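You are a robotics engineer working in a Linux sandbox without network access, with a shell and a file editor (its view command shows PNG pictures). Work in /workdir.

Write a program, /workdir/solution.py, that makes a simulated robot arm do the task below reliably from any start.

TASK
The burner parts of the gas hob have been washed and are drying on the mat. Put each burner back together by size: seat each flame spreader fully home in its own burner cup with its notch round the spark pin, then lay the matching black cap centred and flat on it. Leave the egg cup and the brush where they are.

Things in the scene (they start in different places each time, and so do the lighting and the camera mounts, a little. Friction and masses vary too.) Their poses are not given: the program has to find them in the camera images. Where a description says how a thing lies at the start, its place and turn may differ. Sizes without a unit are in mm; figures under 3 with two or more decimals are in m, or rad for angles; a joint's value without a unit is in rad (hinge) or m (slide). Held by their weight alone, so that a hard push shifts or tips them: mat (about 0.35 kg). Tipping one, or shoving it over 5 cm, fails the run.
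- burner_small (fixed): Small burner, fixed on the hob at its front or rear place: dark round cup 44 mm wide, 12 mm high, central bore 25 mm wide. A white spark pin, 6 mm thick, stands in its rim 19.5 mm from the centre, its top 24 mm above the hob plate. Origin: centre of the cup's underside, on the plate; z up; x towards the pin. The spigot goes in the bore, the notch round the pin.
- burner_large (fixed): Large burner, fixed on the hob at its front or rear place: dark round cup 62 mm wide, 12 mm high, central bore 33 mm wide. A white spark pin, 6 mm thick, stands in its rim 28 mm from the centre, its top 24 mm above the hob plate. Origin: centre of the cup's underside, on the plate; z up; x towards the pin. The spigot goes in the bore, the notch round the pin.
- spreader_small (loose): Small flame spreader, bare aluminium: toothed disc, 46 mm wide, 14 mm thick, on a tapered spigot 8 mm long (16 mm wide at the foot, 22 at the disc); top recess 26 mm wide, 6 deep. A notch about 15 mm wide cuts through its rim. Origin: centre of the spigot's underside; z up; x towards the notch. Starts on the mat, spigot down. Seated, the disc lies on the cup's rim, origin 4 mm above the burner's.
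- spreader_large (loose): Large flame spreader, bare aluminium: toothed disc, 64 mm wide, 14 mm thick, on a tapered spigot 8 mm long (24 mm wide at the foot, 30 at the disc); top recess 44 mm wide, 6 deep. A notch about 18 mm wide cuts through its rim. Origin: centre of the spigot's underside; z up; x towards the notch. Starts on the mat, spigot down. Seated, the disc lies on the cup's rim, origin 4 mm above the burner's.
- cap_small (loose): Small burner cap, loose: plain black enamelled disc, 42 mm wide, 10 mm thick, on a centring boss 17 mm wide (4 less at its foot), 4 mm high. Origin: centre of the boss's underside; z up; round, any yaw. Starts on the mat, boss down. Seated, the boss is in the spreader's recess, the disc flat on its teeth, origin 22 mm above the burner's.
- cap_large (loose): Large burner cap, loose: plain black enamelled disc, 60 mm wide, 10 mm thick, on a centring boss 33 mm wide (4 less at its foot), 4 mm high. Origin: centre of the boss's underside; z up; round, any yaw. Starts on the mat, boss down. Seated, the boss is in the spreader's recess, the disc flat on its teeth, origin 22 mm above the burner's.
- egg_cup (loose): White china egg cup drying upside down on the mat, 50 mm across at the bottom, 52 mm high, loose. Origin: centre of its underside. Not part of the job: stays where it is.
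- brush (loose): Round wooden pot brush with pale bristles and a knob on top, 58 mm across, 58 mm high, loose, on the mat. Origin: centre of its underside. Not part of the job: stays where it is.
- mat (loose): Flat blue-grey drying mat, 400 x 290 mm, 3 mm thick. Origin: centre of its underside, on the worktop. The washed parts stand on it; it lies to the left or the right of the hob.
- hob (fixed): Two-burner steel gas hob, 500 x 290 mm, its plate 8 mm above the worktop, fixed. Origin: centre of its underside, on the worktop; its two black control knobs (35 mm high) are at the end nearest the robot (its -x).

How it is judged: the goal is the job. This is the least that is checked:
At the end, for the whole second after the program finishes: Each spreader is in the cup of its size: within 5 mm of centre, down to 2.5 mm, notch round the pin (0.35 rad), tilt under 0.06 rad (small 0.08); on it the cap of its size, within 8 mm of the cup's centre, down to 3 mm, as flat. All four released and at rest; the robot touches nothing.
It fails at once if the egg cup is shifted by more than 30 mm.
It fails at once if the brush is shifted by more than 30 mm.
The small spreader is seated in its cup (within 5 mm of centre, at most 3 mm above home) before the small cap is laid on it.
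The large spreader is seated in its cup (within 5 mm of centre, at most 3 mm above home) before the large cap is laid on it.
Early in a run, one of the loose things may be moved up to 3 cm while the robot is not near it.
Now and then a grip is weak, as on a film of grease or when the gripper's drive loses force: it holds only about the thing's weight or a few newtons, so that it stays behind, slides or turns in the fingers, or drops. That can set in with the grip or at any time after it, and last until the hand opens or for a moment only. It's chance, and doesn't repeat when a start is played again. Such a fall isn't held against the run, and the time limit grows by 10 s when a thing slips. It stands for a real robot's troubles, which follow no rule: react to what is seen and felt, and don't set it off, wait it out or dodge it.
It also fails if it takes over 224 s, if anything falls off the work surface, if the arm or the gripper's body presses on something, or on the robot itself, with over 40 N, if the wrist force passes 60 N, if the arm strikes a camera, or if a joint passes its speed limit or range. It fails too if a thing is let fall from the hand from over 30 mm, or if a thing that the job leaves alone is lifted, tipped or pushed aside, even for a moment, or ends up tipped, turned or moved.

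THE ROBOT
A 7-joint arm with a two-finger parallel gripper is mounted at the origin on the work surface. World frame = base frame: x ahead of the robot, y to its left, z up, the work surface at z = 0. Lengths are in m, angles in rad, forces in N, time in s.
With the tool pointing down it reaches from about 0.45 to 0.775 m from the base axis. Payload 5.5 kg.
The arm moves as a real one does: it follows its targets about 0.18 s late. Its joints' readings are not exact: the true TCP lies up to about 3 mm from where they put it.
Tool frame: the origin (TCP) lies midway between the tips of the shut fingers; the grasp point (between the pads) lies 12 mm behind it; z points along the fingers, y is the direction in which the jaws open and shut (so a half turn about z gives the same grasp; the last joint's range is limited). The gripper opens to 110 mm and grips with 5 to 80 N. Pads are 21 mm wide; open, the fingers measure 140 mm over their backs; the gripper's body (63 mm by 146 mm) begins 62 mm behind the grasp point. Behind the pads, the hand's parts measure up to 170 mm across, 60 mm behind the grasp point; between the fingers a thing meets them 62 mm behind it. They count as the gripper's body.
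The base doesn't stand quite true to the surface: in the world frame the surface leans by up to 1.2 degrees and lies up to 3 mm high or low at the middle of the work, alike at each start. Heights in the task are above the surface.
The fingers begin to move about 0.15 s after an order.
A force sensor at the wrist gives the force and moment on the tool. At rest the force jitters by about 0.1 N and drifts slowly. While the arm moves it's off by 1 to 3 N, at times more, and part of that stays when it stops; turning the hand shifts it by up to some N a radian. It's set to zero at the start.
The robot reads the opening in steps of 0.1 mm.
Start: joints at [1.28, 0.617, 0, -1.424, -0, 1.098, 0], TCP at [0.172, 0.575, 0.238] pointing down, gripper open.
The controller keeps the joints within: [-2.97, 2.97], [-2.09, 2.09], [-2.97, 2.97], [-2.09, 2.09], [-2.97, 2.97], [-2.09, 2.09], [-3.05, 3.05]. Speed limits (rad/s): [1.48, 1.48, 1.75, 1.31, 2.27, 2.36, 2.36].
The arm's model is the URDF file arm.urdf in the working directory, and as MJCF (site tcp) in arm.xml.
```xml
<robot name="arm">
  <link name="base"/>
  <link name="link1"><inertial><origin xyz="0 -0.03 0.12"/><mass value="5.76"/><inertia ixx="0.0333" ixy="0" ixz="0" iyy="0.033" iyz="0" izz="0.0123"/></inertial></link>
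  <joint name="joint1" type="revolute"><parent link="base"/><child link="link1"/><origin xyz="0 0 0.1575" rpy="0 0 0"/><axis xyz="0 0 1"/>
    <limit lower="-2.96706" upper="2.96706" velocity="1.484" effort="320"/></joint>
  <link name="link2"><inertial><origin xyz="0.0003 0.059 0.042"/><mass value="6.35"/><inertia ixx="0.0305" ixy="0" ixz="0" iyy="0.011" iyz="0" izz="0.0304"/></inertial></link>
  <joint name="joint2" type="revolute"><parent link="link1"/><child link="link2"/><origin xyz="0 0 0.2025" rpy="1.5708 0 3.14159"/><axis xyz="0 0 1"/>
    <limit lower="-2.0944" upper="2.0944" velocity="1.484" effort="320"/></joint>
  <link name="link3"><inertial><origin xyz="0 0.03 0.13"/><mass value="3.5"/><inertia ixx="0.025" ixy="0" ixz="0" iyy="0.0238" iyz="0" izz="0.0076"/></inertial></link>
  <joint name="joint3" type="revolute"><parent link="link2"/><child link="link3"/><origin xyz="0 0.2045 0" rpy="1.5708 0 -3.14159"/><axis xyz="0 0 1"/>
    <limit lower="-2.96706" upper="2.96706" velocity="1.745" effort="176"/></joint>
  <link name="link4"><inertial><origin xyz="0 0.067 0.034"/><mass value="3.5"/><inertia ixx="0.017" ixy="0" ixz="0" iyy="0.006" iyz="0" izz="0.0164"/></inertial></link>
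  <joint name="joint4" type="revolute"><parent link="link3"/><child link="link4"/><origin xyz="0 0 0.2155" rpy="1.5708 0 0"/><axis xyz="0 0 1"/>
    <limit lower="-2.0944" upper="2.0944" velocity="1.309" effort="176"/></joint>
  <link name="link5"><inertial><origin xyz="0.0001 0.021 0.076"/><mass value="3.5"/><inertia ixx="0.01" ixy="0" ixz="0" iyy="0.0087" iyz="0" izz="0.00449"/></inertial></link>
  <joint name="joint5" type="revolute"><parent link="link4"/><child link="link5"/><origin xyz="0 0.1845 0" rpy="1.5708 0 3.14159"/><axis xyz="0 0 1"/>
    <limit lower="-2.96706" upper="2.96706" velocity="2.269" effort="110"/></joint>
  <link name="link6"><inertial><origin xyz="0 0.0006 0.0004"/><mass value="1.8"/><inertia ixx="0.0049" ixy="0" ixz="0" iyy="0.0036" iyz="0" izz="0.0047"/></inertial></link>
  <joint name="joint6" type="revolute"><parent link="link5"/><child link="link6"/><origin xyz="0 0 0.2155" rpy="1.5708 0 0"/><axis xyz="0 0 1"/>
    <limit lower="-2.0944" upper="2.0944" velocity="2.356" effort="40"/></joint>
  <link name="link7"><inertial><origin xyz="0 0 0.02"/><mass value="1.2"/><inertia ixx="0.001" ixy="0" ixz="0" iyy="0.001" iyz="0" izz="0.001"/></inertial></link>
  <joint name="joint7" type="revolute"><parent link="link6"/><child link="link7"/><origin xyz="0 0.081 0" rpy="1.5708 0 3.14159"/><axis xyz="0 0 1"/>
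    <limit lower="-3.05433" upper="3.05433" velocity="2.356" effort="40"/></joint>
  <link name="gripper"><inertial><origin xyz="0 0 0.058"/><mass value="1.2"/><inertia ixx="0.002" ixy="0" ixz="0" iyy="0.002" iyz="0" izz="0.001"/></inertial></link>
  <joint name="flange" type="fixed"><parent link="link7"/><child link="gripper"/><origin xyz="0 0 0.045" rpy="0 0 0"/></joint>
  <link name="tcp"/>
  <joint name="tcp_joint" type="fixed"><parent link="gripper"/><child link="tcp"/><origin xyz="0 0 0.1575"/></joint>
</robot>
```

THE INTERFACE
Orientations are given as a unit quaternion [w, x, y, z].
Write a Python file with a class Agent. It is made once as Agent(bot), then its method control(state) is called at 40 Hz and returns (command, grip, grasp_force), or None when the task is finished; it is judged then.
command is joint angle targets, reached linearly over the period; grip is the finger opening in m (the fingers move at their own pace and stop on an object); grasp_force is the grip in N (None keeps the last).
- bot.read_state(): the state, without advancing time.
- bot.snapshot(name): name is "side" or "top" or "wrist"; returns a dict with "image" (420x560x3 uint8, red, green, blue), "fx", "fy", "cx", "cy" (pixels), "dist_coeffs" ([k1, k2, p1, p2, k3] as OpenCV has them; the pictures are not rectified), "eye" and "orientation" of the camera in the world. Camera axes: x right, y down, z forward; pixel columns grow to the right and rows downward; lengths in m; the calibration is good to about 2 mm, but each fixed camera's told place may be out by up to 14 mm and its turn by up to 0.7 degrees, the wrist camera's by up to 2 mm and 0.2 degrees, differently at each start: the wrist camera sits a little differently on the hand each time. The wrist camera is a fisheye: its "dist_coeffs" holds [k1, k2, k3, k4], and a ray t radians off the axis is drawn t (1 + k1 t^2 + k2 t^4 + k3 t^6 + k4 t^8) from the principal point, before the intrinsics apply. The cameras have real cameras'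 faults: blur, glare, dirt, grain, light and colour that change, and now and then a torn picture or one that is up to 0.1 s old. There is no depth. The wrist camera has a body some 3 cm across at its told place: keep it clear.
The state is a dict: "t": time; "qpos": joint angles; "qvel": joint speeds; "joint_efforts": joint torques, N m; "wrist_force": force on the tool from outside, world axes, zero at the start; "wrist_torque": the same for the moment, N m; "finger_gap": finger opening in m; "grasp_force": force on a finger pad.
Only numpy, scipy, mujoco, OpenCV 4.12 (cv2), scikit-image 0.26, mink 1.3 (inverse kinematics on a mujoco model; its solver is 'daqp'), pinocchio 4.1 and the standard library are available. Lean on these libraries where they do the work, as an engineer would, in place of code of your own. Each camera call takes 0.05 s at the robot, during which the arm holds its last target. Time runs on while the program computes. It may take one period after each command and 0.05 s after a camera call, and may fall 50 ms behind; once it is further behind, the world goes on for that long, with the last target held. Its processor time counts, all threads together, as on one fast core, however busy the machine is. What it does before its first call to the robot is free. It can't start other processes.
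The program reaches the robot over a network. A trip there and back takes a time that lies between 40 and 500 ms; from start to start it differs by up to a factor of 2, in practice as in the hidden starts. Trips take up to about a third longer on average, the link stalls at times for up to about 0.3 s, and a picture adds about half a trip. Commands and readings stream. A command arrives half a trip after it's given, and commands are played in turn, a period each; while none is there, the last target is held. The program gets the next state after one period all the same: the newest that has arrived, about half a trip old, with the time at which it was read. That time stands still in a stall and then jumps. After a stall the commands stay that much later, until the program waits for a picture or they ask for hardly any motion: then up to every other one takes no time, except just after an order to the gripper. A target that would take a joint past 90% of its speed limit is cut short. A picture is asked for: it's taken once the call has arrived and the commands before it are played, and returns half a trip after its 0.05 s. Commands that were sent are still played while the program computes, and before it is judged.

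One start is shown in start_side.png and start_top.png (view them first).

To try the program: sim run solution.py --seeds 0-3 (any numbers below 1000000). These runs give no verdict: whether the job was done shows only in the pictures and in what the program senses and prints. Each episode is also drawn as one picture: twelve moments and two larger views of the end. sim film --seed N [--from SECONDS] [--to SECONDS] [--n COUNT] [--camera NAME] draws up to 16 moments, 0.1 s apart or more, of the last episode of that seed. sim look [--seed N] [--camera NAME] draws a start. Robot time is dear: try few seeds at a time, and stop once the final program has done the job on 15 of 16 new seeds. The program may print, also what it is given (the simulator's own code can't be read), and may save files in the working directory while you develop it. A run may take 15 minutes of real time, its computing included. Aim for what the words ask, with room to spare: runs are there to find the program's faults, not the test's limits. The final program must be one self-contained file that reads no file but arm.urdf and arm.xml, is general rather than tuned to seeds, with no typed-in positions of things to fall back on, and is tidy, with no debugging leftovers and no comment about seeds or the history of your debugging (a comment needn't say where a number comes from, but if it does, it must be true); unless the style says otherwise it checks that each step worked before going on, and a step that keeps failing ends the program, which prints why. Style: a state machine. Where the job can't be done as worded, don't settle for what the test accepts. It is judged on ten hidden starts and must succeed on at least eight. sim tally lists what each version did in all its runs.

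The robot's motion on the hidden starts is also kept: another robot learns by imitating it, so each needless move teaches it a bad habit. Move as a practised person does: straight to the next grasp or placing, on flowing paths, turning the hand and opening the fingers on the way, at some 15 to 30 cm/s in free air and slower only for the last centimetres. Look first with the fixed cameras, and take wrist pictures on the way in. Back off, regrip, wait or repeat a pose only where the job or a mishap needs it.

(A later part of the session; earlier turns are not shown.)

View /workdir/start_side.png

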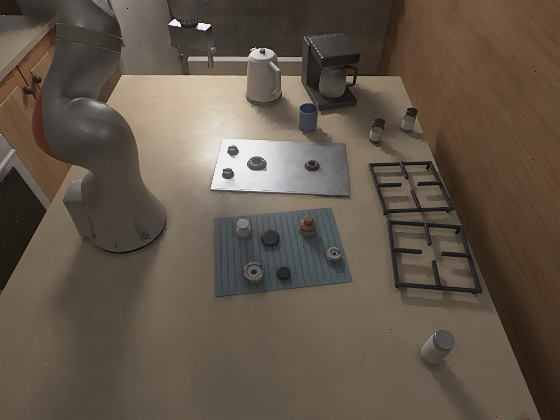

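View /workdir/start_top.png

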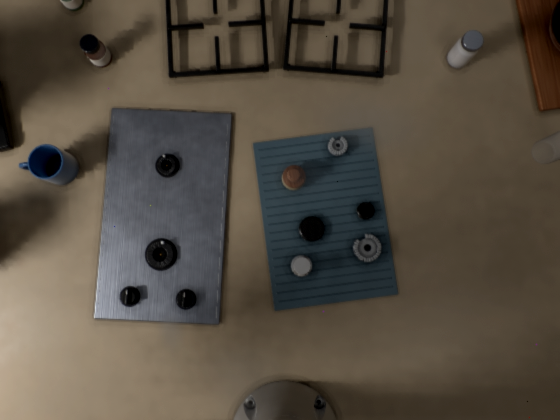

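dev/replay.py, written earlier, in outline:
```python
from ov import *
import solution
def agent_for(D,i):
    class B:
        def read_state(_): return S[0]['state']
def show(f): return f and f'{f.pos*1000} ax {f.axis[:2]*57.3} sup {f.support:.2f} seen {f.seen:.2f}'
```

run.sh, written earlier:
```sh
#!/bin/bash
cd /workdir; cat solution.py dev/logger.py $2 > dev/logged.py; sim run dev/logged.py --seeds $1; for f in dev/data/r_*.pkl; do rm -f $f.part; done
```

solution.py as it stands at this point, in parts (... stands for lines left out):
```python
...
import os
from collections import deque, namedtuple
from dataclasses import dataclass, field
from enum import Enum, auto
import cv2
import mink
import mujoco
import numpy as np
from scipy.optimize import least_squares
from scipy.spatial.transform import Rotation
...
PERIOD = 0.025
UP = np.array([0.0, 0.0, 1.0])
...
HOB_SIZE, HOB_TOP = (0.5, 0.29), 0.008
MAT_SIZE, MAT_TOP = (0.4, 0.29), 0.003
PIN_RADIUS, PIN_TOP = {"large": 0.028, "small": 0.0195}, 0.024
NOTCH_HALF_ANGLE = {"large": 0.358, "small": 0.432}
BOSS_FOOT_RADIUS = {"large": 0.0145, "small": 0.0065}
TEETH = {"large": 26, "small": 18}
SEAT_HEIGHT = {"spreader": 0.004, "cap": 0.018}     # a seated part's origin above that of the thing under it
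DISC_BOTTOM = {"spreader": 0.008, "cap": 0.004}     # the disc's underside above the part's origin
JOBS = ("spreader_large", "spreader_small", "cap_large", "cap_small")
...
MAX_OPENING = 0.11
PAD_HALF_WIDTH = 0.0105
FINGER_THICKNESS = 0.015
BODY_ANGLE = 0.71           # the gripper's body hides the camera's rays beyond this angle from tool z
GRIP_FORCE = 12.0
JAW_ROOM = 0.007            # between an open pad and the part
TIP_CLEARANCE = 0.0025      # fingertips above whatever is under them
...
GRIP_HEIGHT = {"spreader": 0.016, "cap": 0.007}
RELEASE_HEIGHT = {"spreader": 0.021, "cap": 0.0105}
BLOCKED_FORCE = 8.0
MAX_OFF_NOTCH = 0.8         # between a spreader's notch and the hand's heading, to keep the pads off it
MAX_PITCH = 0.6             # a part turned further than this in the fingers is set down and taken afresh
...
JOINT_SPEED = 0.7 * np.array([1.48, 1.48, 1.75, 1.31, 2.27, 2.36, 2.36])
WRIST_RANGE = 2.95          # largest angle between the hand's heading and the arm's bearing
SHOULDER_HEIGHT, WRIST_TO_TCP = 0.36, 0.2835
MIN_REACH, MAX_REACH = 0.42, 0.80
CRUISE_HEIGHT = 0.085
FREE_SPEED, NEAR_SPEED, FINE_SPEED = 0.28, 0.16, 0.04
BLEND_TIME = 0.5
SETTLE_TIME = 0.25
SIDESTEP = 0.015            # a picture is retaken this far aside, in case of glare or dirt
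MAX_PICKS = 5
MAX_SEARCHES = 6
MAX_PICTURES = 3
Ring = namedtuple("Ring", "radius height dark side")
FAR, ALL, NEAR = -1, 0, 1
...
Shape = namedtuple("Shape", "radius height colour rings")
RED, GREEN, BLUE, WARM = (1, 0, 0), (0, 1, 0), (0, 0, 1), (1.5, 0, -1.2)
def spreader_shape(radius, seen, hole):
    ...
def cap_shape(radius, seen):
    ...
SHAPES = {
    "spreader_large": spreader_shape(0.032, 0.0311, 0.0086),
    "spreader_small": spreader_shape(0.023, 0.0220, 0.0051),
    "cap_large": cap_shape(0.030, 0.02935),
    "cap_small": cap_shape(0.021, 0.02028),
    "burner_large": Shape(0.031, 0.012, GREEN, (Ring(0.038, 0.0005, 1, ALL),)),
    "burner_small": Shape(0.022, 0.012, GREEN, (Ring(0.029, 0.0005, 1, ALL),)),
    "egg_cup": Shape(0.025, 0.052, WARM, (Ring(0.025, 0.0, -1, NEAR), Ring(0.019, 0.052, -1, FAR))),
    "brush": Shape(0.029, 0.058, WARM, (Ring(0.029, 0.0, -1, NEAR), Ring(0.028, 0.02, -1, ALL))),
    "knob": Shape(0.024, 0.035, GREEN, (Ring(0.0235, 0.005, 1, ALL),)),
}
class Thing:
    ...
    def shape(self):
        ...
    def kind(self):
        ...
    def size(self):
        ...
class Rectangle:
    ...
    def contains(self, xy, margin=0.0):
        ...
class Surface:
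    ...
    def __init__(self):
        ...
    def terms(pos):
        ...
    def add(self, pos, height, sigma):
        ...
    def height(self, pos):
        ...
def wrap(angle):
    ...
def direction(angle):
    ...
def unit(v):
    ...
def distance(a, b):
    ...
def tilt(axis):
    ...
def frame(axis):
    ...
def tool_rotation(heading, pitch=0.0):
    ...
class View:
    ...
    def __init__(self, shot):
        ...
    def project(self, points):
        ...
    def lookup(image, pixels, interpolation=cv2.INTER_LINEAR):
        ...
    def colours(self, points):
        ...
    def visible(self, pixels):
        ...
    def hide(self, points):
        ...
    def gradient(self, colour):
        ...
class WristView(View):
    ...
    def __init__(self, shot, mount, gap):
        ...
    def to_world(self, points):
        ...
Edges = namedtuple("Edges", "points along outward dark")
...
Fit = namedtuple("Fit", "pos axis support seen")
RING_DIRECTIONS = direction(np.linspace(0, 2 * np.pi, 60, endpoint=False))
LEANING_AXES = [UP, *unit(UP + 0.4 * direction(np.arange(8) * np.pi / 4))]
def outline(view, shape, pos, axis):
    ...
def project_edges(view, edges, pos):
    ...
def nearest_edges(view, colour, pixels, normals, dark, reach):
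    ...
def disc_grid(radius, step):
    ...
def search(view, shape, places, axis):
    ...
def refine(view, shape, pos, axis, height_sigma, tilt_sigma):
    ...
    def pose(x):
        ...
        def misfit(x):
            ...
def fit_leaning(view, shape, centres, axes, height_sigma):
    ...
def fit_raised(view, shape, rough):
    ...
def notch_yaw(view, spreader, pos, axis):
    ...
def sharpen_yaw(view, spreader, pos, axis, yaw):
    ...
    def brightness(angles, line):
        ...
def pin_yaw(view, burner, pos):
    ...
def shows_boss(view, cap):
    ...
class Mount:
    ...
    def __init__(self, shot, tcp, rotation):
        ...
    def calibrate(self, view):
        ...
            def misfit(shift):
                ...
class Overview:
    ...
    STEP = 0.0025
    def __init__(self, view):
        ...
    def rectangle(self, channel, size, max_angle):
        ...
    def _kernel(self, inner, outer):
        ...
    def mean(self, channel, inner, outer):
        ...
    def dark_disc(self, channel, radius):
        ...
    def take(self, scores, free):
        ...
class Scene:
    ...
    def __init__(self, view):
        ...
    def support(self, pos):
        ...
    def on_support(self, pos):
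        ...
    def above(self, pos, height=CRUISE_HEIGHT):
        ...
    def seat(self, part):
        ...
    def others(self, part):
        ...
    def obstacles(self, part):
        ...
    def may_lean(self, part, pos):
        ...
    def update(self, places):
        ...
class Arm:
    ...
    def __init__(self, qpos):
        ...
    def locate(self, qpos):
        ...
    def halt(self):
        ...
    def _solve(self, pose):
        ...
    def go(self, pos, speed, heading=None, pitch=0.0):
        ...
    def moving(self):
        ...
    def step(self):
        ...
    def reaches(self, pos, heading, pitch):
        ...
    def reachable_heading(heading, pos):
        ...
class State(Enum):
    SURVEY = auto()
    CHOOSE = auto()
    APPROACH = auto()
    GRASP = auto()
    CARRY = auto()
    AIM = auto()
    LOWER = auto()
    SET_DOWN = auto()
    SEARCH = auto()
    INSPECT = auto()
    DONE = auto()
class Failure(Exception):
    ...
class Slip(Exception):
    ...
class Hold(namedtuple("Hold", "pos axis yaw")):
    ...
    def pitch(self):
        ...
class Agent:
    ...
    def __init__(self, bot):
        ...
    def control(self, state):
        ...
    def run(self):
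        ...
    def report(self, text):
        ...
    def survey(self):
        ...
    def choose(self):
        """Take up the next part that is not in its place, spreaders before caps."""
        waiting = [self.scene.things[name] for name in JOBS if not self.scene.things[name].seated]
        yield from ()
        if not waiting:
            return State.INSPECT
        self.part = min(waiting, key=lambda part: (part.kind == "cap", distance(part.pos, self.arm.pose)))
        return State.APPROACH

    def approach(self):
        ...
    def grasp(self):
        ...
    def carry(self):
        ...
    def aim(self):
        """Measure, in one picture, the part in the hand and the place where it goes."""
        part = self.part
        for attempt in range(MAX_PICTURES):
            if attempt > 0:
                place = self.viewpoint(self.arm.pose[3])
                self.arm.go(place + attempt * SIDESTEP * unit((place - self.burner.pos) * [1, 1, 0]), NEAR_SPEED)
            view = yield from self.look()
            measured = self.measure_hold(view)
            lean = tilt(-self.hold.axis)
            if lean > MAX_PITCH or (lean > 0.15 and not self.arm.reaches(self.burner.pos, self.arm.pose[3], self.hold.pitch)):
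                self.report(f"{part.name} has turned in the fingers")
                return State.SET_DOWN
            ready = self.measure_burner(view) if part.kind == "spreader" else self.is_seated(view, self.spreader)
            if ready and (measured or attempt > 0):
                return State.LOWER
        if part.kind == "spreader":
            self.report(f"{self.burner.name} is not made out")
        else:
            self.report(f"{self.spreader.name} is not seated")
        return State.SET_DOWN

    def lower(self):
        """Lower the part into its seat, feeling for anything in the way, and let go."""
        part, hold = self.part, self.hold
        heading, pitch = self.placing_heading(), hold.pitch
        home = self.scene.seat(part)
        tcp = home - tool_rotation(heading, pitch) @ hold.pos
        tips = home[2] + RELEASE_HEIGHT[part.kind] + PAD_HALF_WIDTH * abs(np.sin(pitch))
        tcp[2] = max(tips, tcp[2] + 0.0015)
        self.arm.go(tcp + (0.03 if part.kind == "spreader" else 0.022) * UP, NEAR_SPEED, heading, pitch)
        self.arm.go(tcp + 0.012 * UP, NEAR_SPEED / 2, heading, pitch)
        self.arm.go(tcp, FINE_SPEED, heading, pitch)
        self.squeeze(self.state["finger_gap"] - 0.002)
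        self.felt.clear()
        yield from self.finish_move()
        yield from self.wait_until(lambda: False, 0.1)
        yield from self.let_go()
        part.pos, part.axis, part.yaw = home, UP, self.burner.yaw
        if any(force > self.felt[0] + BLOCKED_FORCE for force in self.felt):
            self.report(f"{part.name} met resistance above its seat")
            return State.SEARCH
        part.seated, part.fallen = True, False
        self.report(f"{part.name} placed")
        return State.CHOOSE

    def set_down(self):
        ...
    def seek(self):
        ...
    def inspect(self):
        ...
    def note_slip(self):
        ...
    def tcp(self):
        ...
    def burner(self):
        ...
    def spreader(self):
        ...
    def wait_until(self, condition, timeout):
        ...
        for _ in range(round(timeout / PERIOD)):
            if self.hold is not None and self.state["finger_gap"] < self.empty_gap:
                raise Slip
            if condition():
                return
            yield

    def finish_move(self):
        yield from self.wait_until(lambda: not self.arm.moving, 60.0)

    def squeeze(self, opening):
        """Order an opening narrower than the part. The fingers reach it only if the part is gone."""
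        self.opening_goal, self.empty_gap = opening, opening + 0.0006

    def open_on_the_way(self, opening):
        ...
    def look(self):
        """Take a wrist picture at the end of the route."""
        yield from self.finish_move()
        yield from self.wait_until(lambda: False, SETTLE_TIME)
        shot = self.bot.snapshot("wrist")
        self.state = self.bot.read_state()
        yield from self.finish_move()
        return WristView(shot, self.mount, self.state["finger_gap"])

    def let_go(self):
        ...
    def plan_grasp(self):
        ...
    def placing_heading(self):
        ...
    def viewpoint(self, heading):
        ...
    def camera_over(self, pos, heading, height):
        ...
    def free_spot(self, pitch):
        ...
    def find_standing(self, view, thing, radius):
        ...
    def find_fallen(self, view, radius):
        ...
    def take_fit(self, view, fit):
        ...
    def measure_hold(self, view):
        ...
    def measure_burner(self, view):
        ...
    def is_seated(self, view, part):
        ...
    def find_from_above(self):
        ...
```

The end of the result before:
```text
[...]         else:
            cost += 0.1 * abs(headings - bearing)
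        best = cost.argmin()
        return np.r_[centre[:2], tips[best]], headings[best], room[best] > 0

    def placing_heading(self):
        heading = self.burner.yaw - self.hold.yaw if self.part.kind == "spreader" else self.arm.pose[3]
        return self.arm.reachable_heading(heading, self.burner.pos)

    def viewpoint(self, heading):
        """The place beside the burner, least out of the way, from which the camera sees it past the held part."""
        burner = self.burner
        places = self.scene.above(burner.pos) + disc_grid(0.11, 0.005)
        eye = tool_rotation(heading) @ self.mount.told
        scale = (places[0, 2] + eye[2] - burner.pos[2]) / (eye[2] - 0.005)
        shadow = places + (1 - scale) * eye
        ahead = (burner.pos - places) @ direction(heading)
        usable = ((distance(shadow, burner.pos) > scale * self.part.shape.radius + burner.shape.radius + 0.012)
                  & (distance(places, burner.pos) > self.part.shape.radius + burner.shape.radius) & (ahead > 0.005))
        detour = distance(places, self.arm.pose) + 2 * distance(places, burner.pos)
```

```bash
cd /workdir && sed -n 795,810p solution.py; echo ......; sed -n 1100,1240p solution.py; awk 'length>120{print FILENAME": "FNR": "length}' solution.py; python -m pyflakes solution.py 2>&1 | head; sim tally
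```

```text
    # -- States ---------------------------------------------------------------------------------

    def survey(self):
        """Find everything with the top camera, and check the wrist camera against the fingers."""
        for _ in range(MAX_PICTURES):
            self.scene = Scene(View(self.bot.snapshot("top")))
            if not self.scene.doubtful:
                break
            yield
        else:
            raise Failure(f"the top camera does not show {', '.join(self.scene.doubtful)}")
        shot = self.bot.snapshot("wrist")
        self.mount = Mount(shot, *self.arm.locate(self.state["qpos"]))
        self.mount.calibrate(WristView(shot, self.mount, self.state["finger_gap"]))
        return State.CHOOSE

......
        detour = distance(places, self.arm.pose) + 2 * distance(places, burner.pos)
        detour += 10 * np.maximum(MIN_REACH - np.hypot(places[:, 0], places[:, 1]), 0)
        return places[np.where(usable, detour, np.inf).argmin()]

    def camera_over(self, pos, heading, height):
        """The TCP's place, within reach, that puts the wrist camera nearly above `pos`."""
        tcp = pos - 0.06 * direction(heading)
        radius = np.hypot(*tcp[:2])
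        return self.scene.above(tcp * np.clip(radius, MIN_REACH, MAX_REACH - 0.04) / radius, height)

    def free_spot(self, pitch):
        """The nearest place on the hob or the mat with room for the part and for the hand at this pitch."""
        places = self.scene.above(self.arm.pose, 0.02) + disc_grid(0.35, 0.01)
        heading = self.arm.pose[3]
        usable = ((self.scene.hob.contains(places[:, :2], -0.045) | self.scene.mat.contains(places[:, :2], -0.045))
                  & self.arm.reaches(places, heading, pitch) & self.arm.reaches(places, heading, 0.0))
        room = np.min([distance(places, other.pos) - other.shape.radius for other in self.scene.others(self.part)], 0)
        cost = distance(places, self.arm.pose) + 20 * np.maximum(self.part.shape.radius + 0.04 - room, 0)
        return self.scene.on_support(places[np.where(usable, cost, np.inf).argmin()])

    # -- Measuring ------------------------------------------------------------------------------

    def find_standing(self, view, thing, radius):
        """Fit a thing that stands level within `radius` of where it was last seen; None if it is not there."""
        place = search(view, thing.shape, self.scene.on_support(thing.pos) + disc_grid(radius, 0.002), UP)[1]
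        fit = refine(view, thing.shape, place, UP, 0.006, 0.01)
        level = fit.pos[2] - self.scene.support(thing.pos)
        if fit.support < 0.6 or fit.seen < 0.4 or abs(level - self.scene.surface.height(fit.pos)) > 0.012:
            return None
        if fit.seen > 0.75:
            self.scene.surface.add(fit.pos, level, 0.0007 if thing.kind == "burner" else 0.0015)
        if thing.kind == "burner":
            return fit
        ray = view.eye - fit.pos
        return fit._replace(pos=fit.pos + ray * (self.scene.surface.height(fit.pos) - level) / ray[2])

    def find_fallen(self, view, radius):
        """Fit the part where it may have come to rest, level, leaning or on its burner; None if it is not there."""
        part, scene, shape = self.part, self.scene, self.part.shape
        taken = np.array([other.pos for other in scene.others(part)])
        ground = scene.on_support(part.pos) + disc_grid(radius, 0.003)
        rough = search(view, shape, ground[distance(ground[:, None], taken).min(1) > 0.02], UP)[1]
        if part.kind == "spreader" or scene.may_lean(part, rough):     # a spreader can rest on its own rim
            fit = fit_raised(view, shape, rough)
        else:
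            rough = search(view, shape, scene.on_support(rough) + disc_grid(0.012, 0.001), UP)[1]
            fit = refine(view, shape, rough, UP, 0.002, 0.01)
        fits = [fit] if distance(fit.pos, taken).min() > 0.02 else []
        if distance(part.pos, self.burner.pos) < radius:
            home = scene.seat(part)
            rough = search(view, shape, home + 0.0015 * UP + disc_grid(0.022, 0.0015), UP)[1]
            if part.kind == "spreader":
                fits.append(fit_raised(view, shape, rough))
            else:       # an off-centre cap rides up on its boss, on the side to which it is off
                fits.append(refine(view, shape, rough, unit(UP - 0.12 * unit((rough - home) * [1, 1, 0])), 0.0007, 0.02))
        needed = 0.65 if part.kind == "spreader" else 0.58
        return max((fit for fit in fits if fit.support > needed and fit.seen > 0.4),
                   key=lambda fit: fit.support, default=None)

    def take_fit(self, view, fit):
        """Put the part's measured pose into the scene, with the places of the loose things round it."""
        part, scene = self.part, self.scene
        places = {part.name: fit.pos}
        for thing in scene.others(part):
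            if thing.kind in ("burner", "knob") or thing.seated or thing.fallen or distance(thing.pos, fit.pos) > 0.18:
                continue
            near = scene.on_support(thing.pos) + disc_grid(0.04 if scene.aligned else 0.055, 0.0025)
            near = near[distance(near, fit.pos) > 0.025]
            score, place = search(view, thing.shape, near, UP)
            if score > 0.35:
                places[thing.name] = place
        scene.update(places)
        part.axis = fit.axis
        if part.kind == "spreader":
            part.yaw = sharpen_yaw(view, part, fit.pos, fit.axis, notch_yaw(view, part, fit.pos, fit.axis))

    def measure_hold(self, view):
        """Update how the part sits in the hand, where it may have slid or turned. False if it is not made out."""
        part, shape, hold = self.part, self.part.shape, self.hold
        centre = hold.pos + hold.axis * shape.height / 2
        pitches = np.r_[hold.pitch, np.radians([-45, -30, -15, 0, 15, 30, 45])]
        axes = np.column_stack([np.sin(pitches), 0 * pitches, -np.cos(pitches)]) @ view.tool_rotation.T
        fit = fit_leaning(view, shape, view.to_world(centre * [1, 0, 1] + disc_grid(0.007, 0.001)), axes, 0.002)
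        measured = fit.support > 0.5
        if measured:
            heading, yaw = self.arm.pose[3], hold.yaw
            if part.kind == "spreader":
                yaw = sharpen_yaw(view, part, fit.pos, fit.axis, heading + yaw) - heading
            self.hold = hold = Hold(view.tool_rotation.T @ (fit.pos - view.tcp), view.tool_rotation.T @ fit.axis, yaw)
        rim = hold.pos + RING_DIRECTIONS @ frame(hold.axis).T * (shape.radius + 0.001)
        view.hide(view.to_world(np.vstack([rim + hold.axis * h for h in (DISC_BOTTOM[part.kind], shape.height)])))
        return measured

    def measure_burner(self, view):
        """Update the empty burner's place and its pin's direction. False if they are not made out."""
        fit = self.find_standing(view, self.burner, 0.055)
        if fit is None:
            return False
        self.burner.pos = fit.pos
        yaw, contrast = pin_yaw(view, self.burner, fit.pos)
        if contrast > 0.3:
            self.burner.yaw = yaw
        return contrast > 0.3 and fit.seen > 0.7

    def is_seated(self, view, part):
        """Whether the part is seen to lie centred, level and fully down on its burner."""
        home = self.scene.seat(part)
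        if part.kind == "spreader":
            centres = home + part.shape.height / 2 * UP + disc_grid(0.01, 0.0015)
            fit, limit = fit_leaning(view, part.shape, centres, LEANING_AXES, 0.006), 0.004
        else:
            place = search(view, part.shape, home + disc_grid(0.01, 0.001), UP)[1]
            fit, limit = refine(view, part.shape, place, UP, 0.006, 0.1), 0.0045
        part.seated = bool(fit.support > 0.55 and fit.seen > 0.5 and distance(fit.pos, home) < limit
                           and abs(fit.pos[2] - home[2]) < 0.005 and tilt(fit.axis) < 0.11)
        if part.seated:
            part.pos, part.axis = home + (fit.pos - home) * [0.5, 0.5, 0], UP
        return part.seated

    def find_from_above(self):
        """Clear the top camera's view and take the part to be the disc that is new in it."""
        part = self.part
        self.arm.go(self.home[:3], FREE_SPEED, self.home[3])
        yield from self.finish_move()
        plan, before = Overview(View(self.bot.snapshot("top"))), self.scene.overview
        now, then = (abs(p.dark_disc(p.log @ np.float32(part.shape.colour), part.shape.radius)) for p in (plan, before))
        free = np.ones(now.shape, bool)
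        for other in self.scene.others(part):
            if other.name in JOBS:
                free &= distance(plan.xy, other.pos) > 0.03
        near = distance(plan.xy, part.pos) < 0.05
        part.pos = self.scene.on_support(plan.take(now - then * ~near * 0.7, free)[0])
solution.py: 883: 126
solution.py: 1154: 121
version 1, dev/probe0.py: 2 runs, on seeds 0-1; peak wrist force 0 N, highest fall 0 mm, largest shift of a thing to be left alone 0 mm
version 2, dev/probe1.py: 2 runs, on seeds 0-1; peak wrist force 61 N, highest fall 0 mm, largest shift of a thing to be left alone 0 mm
version 3, dev/probe1.py: 2 runs, on seeds 0-1; peak wrist force 3 N, highest fall 0 mm, largest shift of a thing to be left alone 0 mm
version 4, dev/logged.py: 2 runs, on seeds 0-1; peak wrist force 26 N, highest fall 0 mm, largest shift of a thing to be left alone 0 mm
version 5, dev/logged.py: 2 runs, on seeds 0-1; peak wrist force 39 N, highest fall 35 mm, largest shift of a thing to be left alone 0 mm
version 6, dev/logged.py: 4 runs, on seeds 2-5; peak wrist force 25 N, highest fall 1 mm, largest shift of a thing to be left alone 0 mm
version 7, dev/logged.py: 4 runs, on seeds 6-9; peak wrist force 4 N, highest fall 0 mm, largest shift of a thing to be left alone 0 mm
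version 8, dev/logged.py: 2 runs, on seeds 8-9; peak wrist force 60 N, highest fall 13 mm, largest shift of a thing to be left alone 0 mm
version 9, dev/logged.py: 2 runs, on seeds 8-9; peak wrist force 8 N, highest fall 16 mm, largest shift of a thing to be left alone 0 mm
version 10, dev/logged.py: 3 runs, on seeds 10-12; peak wrist force 12 N, highest fall 10 mm, largest shift of a thing to be left alone 0 mm
version 11, dev/logged.py: 2 runs, on seeds 13-14; peak wrist force 4 N, highest fall 11 mm, largest shift of a thing to be left alone 0 mm
version 12, dev/logged.py: 3 runs, on seeds 14-16; peak wrist force 8 N, highest fall 16 mm, largest shift of a thing to be left alone 0 mm
The program as it stands hasn't run.
```

```bash
cd /workdir && cat dev/ed.py | head -30; cat > dev/e9.py <<'EOF'
s = open('/workdir/solution.py').read()
def rep(a, b):
    global s
    assert s.count(a) == 1, a
    s = s.replace(a, b)
rep('''        waiting = [self.scene.things[name] for name in JOBS if not self.scene.things[name].seated]
        yield from ()
''', '''        yield
        waiting = [self.scene.things[name] for name in JOBS if not self.scene.things[name].seated]
''')
rep('''            if lean > MAX_PITCH or (lean > 0.15 and not self.arm.reaches(self.burner.pos, self.arm.pose[3], self.hold.pitch)):
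''', '''            can_level = lean < 0.15 or self.arm.reaches(self.burner.pos, self.arm.pose[3], self.hold.pitch)
            if lean > MAX_PITCH or not can_level:
''')
rep('''                fits.append(refine(view, shape, rough, unit(UP - 0.12 * unit((rough - home) * [1, 1, 0])), 0.0007, 0.02))
''', '''                axis = unit(UP - 0.12 * unit((rough - home) * [1, 1, 0]))
                fits.append(refine(view, shape, rough, axis, 0.0007, 0.02))
''')
rep('''        yield from self.wait_until(lambda: False, 0.1)
''', '''        yield from self.pause(0.1)
''')
rep('''        yield from self.wait_until(lambda: False, SETTLE_TIME)
''', '''        yield from self.pause(SETTLE_TIME)
''')
rep('''    def finish_move(self):
''', '''    def pause(self, duration):
        yield from self.wait_until(lambda: False, duration)

    def finish_move(self):
''')
open('/workdir/solution.py', 'w').write(s)
EOF
python dev/e9.py; awk 'length>120{print FILENAME": "FNR": "length}' solution.py
python - <<'EOF'
import ast,re
src=open('/workdir/solution.py').read()
t=ast.parse(src)
names=set()
for n in ast.walk(t):
    if isinstance(n,(ast.FunctionDef,ast.ClassDef)): names.add(n.name)
    if isinstance(n,ast.Name) and isinstance(n.ctx,ast.Store): names.add(n.id)
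    if isinstance(n,ast.alias): names.add((n.asname or n.name).split('.')[-1])
    if isinstance(n,ast.Attribute) and isinstance(n.ctx,ast.Store): names.add(n.attr)
print([n for n in names if len(re.findall(r'\b'+n+r'\b',src))<2])
EOF
cat dev/run.sh; cat dev/fault2.py
```

```text
s=open('/workdir/solution.py').read()
def rep(a,b,n=1):
    global s
    assert a in s,a
    s=s.replace(a,b,n)
def between(a,b,new):
    global s
    i=s.index(a); j=s.index(b,i); s=s[:i]+new+s[j:]
def save(): open('/workdir/solution.py','w').write(s)
['control', 'Agent']
#!/bin/bash
cd /workdir; cat solution.py dev/logger.py $2 > dev/logged.py; sim run dev/logged.py --seeds $1; for f in dev/data/r_*.pkl; do rm -f $f.part; done
_rng=np.random.default_rng()
_lower=_Base.lower
def _bad(s):
    p=s.part
    if p.picks>1 or getattr(p,'hit',0): return (yield from _lower(s))
    p.hit=1; b=s.burner.pos
    if True: off=direction(_rng.uniform(-3.14,3.14))*(_rng.uniform(.007,.011) if p.kind=='cap' else _rng.choice([.008,p.shape.radius*1.9,p.shape.radius*1.9])); z=.026 if p.kind=='spreader' else .0275
    else:
        n=direction(s.scene.hob.angle+np.pi/2); off=n*np.sign(n@(s.arm.pose[:3]*0+np.r_[s.scene.mat.centre,0]-b))*(.145+_rng.uniform(-.005,.015)); z=.012
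    t=b+off; r=np.hypot(*t[:2]); t[:2]*=max(r,.425)/r
    print('   inject',p.name,(t-b)*1000)
    s.arm.go(s.scene.above(t),.2); s.arm.go(t+(z+s.hold.pos[2])*UP,.1); yield from s.finish_move()
    s.opening=s.opening_goal=2*p.shape.radius+.01
    yield from s.wait_until(lambda:False,1.)
    raise Slip
_Base.lower=_bad
```

```bash
cd /workdir && dev/run.sh 17-18 2>&1 | tail -40; ls -t dev/data | head -4
```

```text
          lean spreader_large [595.3 275.6  14.1] tilt 0.2 sup 0.81 seen 0.98 [(0.81, 0), (0.82, 1), (0.82, 2), (0.61, 21)]
          hold [-0.9 -0.   6.2] axis [ -0.3  -0.  -57.3] yaw 22.7 pin 3.0 gap 58.3 err [-0.6 -1.3  0.3]
      42.6 s  cap_large placed
          fit cap_large [593.5 275.6  30.6] tilt 2.2 sup 0.88 seen 1.00
          fit cap_small [384.  281.1  33.9] tilt 1.7 sup 0.85 seen 1.00
      44.8 s  both burners are assembled
seed 18: ran (48.78 s, 1.25 s of it while the program computed)
  peaks (forces smoothed over 0.04 s; joint_speed as a share of its limit): {'wrist_N': 3.35, 'joint_speed': 0.69}
  printed:
    /workdir/dev/data/r_1799220716325546516.pkl
          fit spreader_large [584.5 380.6   3.1] tilt 0.1 sup 0.84 seen 1.00
          hold0 [ 0. -0. 16.] yaw -0.1 head 200 gap 63.8
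          lean spreader_large [ 331.5 -259.4   69.5] tilt 0.5 sup 0.68 seen 0.94 [(0.68, 0), (0.69, 1), (0.7, 1), (0.58, 55)]
          fit burner_large [ 383.3 -221.3   10.2] tilt 0.0 sup 0.98 seen 1.00
          hold [ 0.1 -0.2 15.4] axis [ -0.1   0.5 -57.3] yaw 0.5 pin 10.0 gap 63.8 err [-2.7 -0.7  0.7]
      12.9 s  spreader_large placed
          fit spreader_small [655.3 264.9   3.4] tilt 0.2 sup 0.79 seen 1.00
          hold0 [ 0.  -0.1 16. ] yaw 0.2 head -100 gap 45.6
          lean spreader_small [ 564.3 -188.9   70.1] tilt 0.5 sup 0.68 seen 0.93 [(0.68, 1), (0.68, 3), (0.69, 3), (0.52, 42)]
          fit burner_small [ 592.4 -232.5    6.3] tilt 0.1 sup 0.97 seen 1.00
          hold [-0.  -0.1 16.5] axis [ -0.4   0.4 -57.3] yaw 0.2 pin 19.0 gap 45.6 err [-2.8 -0.7  0.7]
      23.9 s  spreader_small placed
          fit cap_small [424.6 171.8   5.8] tilt 0.0 sup 0.91 seen 1.00
          hold0 [-0.  0.  7.] yaw -19.7 head 20 gap 40.8
          lean cap_small [ 568.  -195.9   78.5] tilt 0.2 sup 0.96 seen 0.75 [(0.96, 0), (0.96, 2), (0.96, 2), (0.95, 4)]
          lean spreader_small [ 592.8 -230.7   13.6] tilt 0.4 sup 0.75 seen 1.00 [(0.75, 0), (0.66, 25), (0.71, 8), (0.77, 4)]
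          hold [-1.1  0.1  5. ] axis [ -0.2  -0.1 -57.3] yaw -19.7 pin 19.0 gap 40.6 err [-2.7 -0.7  0.7]
      34.0 s  cap_small placed
          fit cap_large [390.9 290.9   8.5] tilt 0.1 sup 0.88 seen 1.00
          hold0 [-0.  0.  7.] yaw -19.5 head 20 gap 59.1
          lean cap_large [ 334.9 -255.    81.6] tilt 0.4 sup 0.80 seen 0.77 [(0.8, 0), (0.84, 3), (0.84, 3), (0.81, 4)]
          lean spreader_large [ 384.2 -221.    14.3] tilt 0.1 sup 0.85 seen 1.00 [(0.85, 0), (0.86, 2), (0.79, 14), (0.77, 13)]
          hold [-0.9  0.1  5.5] axis [ -0.3  -0.2 -57.3] yaw -19.5 pin 10.0 gap 58.5 err [-2.7 -0.7  0.8]
      45.4 s  cap_large placed
          fit cap_large [ 383.4 -220.5   32.8] tilt 0.9 sup 0.78 seen 1.00
          fit cap_small [ 590.7 -231.9   30.2] tilt 2.4 sup 0.82 seen 1.00
      47.2 s  both burners are assembled
seed 17 drawn, picture: /workdir/pics/film_32_17.png
seed 18 drawn, picture: /workdir/pics/film_32_18.png
2 run
r_1799220716325544446.pkl
r_1799220716325546516.pkl
p1_1799218043871818277.pkl
p1_1799218043632896571.pkl
```

View /workdir/pics/film_32_18.png

```bash
cd /workdir && cat dev/logger.py | head -40; cat dev/fl.py
```

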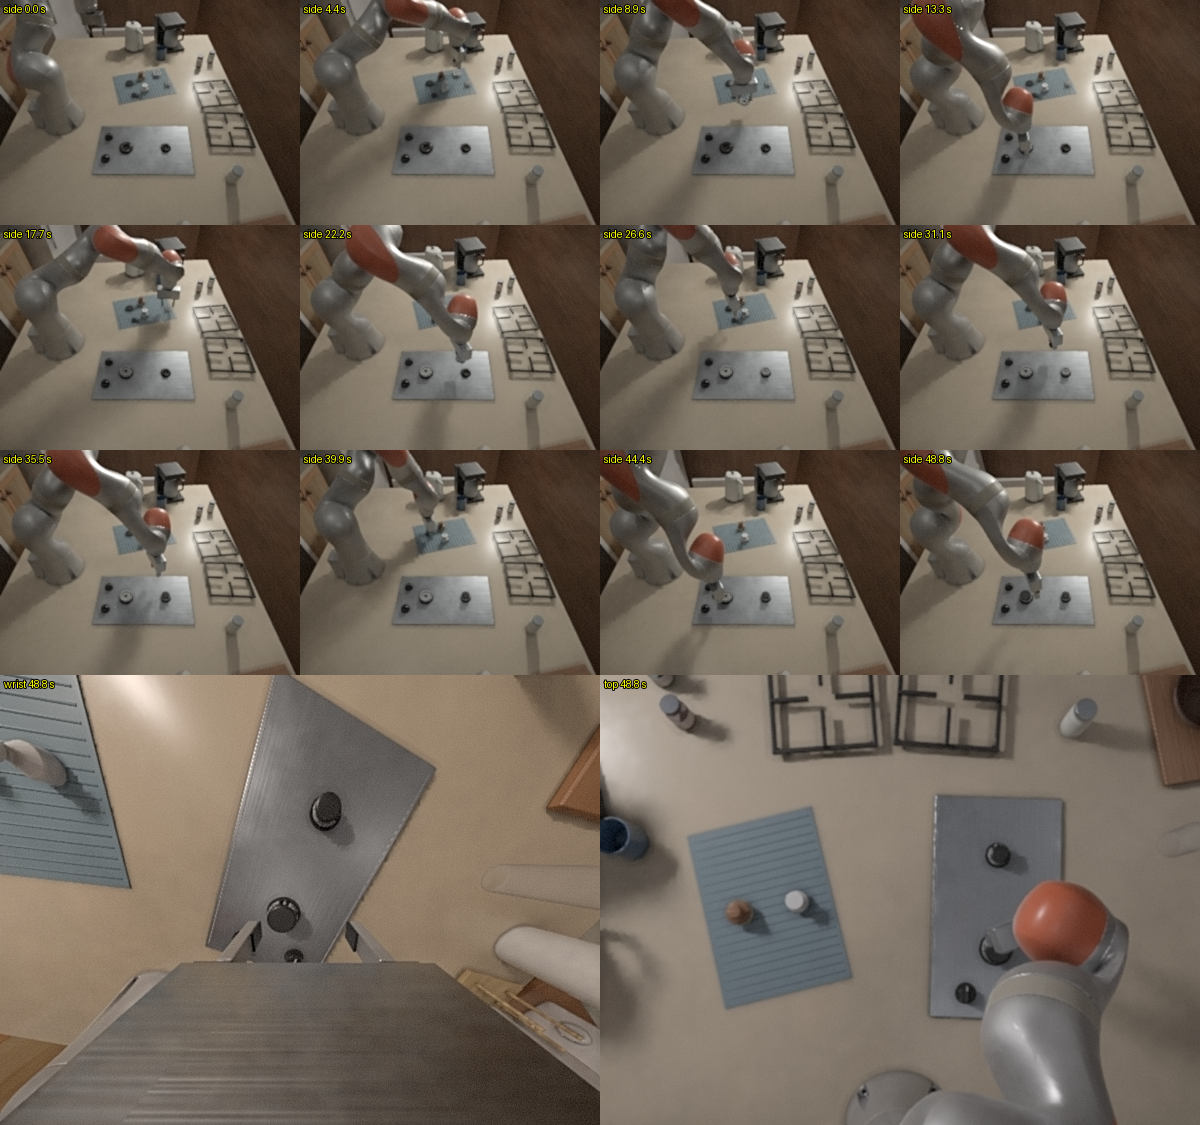

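```text

# ---- development logging ----
import pickle, time as _time
np.set_printoptions(suppress=True, linewidth=170, precision=1)
_Base = Agent
class _Bot:
    def __init__(s, bot, ag): s.b=bot; s.ag=ag
    def read_state(s): return s.b.read_state()
    def snapshot(s, n):
        d=s.b.snapshot(n); a=s.ag
        import copy
        a.shots.append(dict(cam=n,shot=d,state=s.b.read_state(),part=a.part.name if a.part else None,hold=tuple(a.hold) if a.hold else None,pose=a.arm.pose.copy(),
            things={k:dict(vars(t)) for k,t in a.scene.things.items()} if a.scene else None, err=a.mount.error if a.mount else None,fits=[],st=a.cur))
        return d
_refine=refine; _AG=[]
def refine(view, shape, pos, axis, hs, ts):
    f=_refine(view, shape, pos, axis, hs, ts); n=[k for k,v in SHAPES.items() if v is shape][0]
    _AG[0].shots[-1]['fits'].append((n,tuple(f),view.eye.copy()))
    if VERBOSE and not _Q: print(f'      fit {n} {f.pos*1000} tilt {np.degrees(tilt(f.axis)):.1f} sup {f.support:.2f} seen {f.seen:.2f}')
    return f
_Q=[]; _fl=fit_leaning
def fit_leaning(view,shape,*a):
    _Q.append(1); k=len(_AG[0].shots[-1]['fits']); f=_fl(view,shape,*a); _Q.pop(); F=_AG[0].shots[-1]['fits']; n=F[-1][0]; al=[(round(float(x[1][2]),2),round(np.degrees(tilt(x[1][1])))) for x in F[k:]]; F[k:]=[(n,tuple(f),view.eye.copy())]
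    print(f'      lean {n} {f.pos*1000} tilt {np.degrees(tilt(f.axis)):.1f} sup {f.support:.2f} seen {f.seen:.2f}',al); return f
VERBOSE=True; FAULT=None
class Agent(_Base):
    def __init__(s, bot):
        s.shots=[]; s.log=[]; s.cur=None; _AG.append(s); s.file='/workdir/dev/data/r_%d.pkl'%_time.time_ns(); print(s.file); s.n=0; s.saved=0; s.t0=0
        for name in 'survey choose approach grasp carry aim lower set_down seek inspect'.split():
            def w(f=getattr(s,name),name=name):
                s.cur=name; s.t0=s.n; h=s.hold
                if name=='lower': print(f'      hold {h.pos*1000} axis {h.axis*57.3} yaw {np.degrees(h.yaw):.1f} pin {np.degrees(s.burner.yaw):.1f} gap {s.state["finger_gap"]*1000:.1f} err {s.mount.error*1000}')
                if name=='carry': print(f'      hold0 {h.pos*1000} yaw {np.degrees(h.yaw):.1f} head {np.degrees(s.arm.pose[3]):.0f} gap {s.state["finger_gap"]*1000:.1f}')
                if name in("set_down","seek"): print('   ->',name,round(s.state['t'],1))
                return (yield from f())
            setattr(s,name,w)
        super().__init__(_Bot(bot,s))
    def control(s, st):
        s.n+=1; c=super().control(st)
        if c is not None:
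from replay import *
D=load(glob.glob(f'dev/data/r_*{sys.argv[1]}*')[0]); t0,t1=map(float,sys.argv[2:4]); arm=Arm(D['log'][0][0]['qpos'])
for st,c,cur in D['log'][::int(sys.argv[4]) if len(sys.argv)>4 else 2]:
    if t0<st['t']<t1: print(f"{st['t']:.2f} {cur:8}",arm.locate(c[0])[0]*1000,arm.locate(st['qpos'])[0]*1000,f"{c[1]*1000:.1f} {st['finger_gap']*1000:.1f} {st['grasp_force']:.1f}",st['wrist_force'])
```

```bash
cd /workdir && cat > dev/sp.py <<'EOF'
from replay import *
D=load(glob.glob(f'dev/data/r_*{sys.argv[1]}*')[0]); arm=Arm(D['log'][0][0]['qpos'])
T=[];P=[];G=[];S=[]
for st,c,cur in D['log']:
    if T and st['t']<=T[-1]: continue
    T.append(st['t']);P.append(arm.locate(st['qpos'])[0]);G.append(st['finger_gap']);S.append(cur)
T=np.array(T);P=np.array(P);v=np.linalg.norm(np.diff(P,axis=0),axis=1)/np.diff(T)
W,H=1500,600; im=np.full((H,W,3),255,np.uint8); X=lambda t:(t/T[-1]*(W-20)+10).astype(int)
for y,col,sc in((v,(0,0,255),0.35),(P[1:,2],(255,0,0),0.25),(np.array(G[1:]),(0,150,0),0.25)):
    cv2.polylines(im,[np.c_[X(T[1:]),(H-10-y/sc*(H-40)).astype(int)]],False,col,1)
for i in range(1,len(S)):
    if S[i]!=S[i-1]: x=int(X(T[i:i+1])[0]); cv2.line(im,(x,0),(x,H),(200,200,200)); cv2.putText(im,S[i],(x,15+15*(i%3)),0,.4,(0,0,0))
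cv2.imwrite('dev/m.png',im)
still=v<0.005; print('still share',(np.diff(T)*still).sum(),T[-1])
runs=[];i=0
while i<len(v):
    if still[i]:
        j=i
        while j<len(v) and still[j]: j+=1
        if T[j]-T[i]>.1: runs.append((S[i],round(T[i],1),round(T[j]-T[i],2)))
        i=j
    else: i+=1
print(runs)
EOF
PYTHONPATH=dev:. python dev/sp.py 546516
```

View /workdir/dev/m.png

```text
Traceback (most recent call last):
  File "/workdir/dev/sp.py", line 1, in <module>
    from replay import *
  File "/workdir/dev/replay.py", line 1, in <module>
    from ov import *
  File "/workdir/dev/ov.py", line 2, in <module>
    from solution import *
  File "/workdir/solution.py", line 13, in <module>
    import cv2
ModuleNotFoundError: No module named 'cv2'
```

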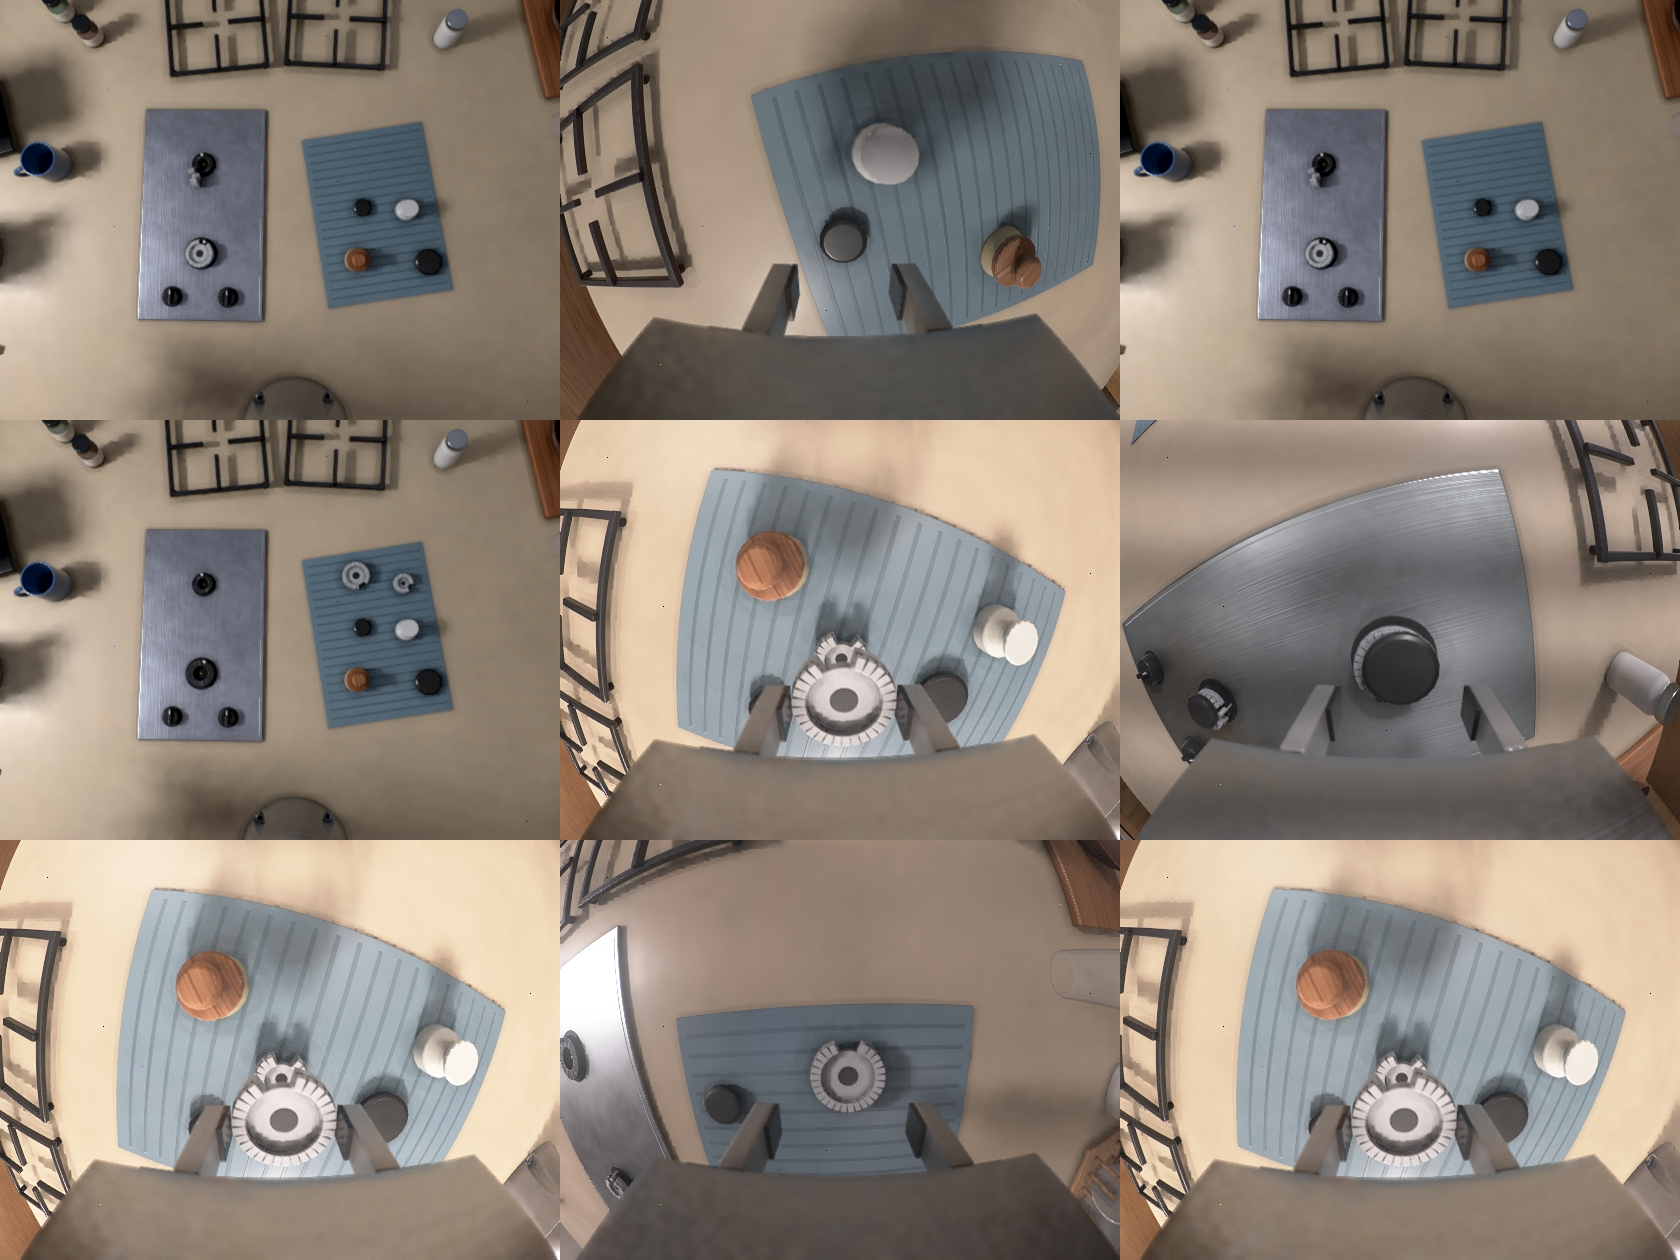

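```bash
cd /workdir && python dev/sp.py 546516
```

View /workdir/dev/m.png

```text
still share 12.575100000000003 46.5583
[('choose', np.float64(0.0), np.float64(1.95)), ('grasp', np.float64(4.8), np.float64(0.55)), ('grasp', np.float64(6.3), np.float64(0.76)), ('lower', np.float64(10.8), np.float64(0.57)), ('lower', np.float64(12.8), np.float64(0.76)), ('grasp', np.float64(16.6), np.float64(0.51)), ('grasp', np.float64(18.2), np.float64(0.84)), ('lower', np.float64(21.9), np.float64(0.55)), ('lower', np.float64(23.8), np.float64(0.73)), ('grasp', np.float64(27.1), np.float64(0.52)), ('grasp', np.float64(28.7), np.float64(0.79)), ('lower', np.float64(32.1), np.float64(0.53)), ('lower', np.float64(33.8), np.float64(0.77)), ('grasp', np.float64(37.6), np.float64(0.59)), ('grasp', np.float64(39.3), np.float64(0.78)), ('lower', np.float64(43.3), np.float64(0.66)), ('lower', np.float64(45.3), np.float64(0.71))]
```

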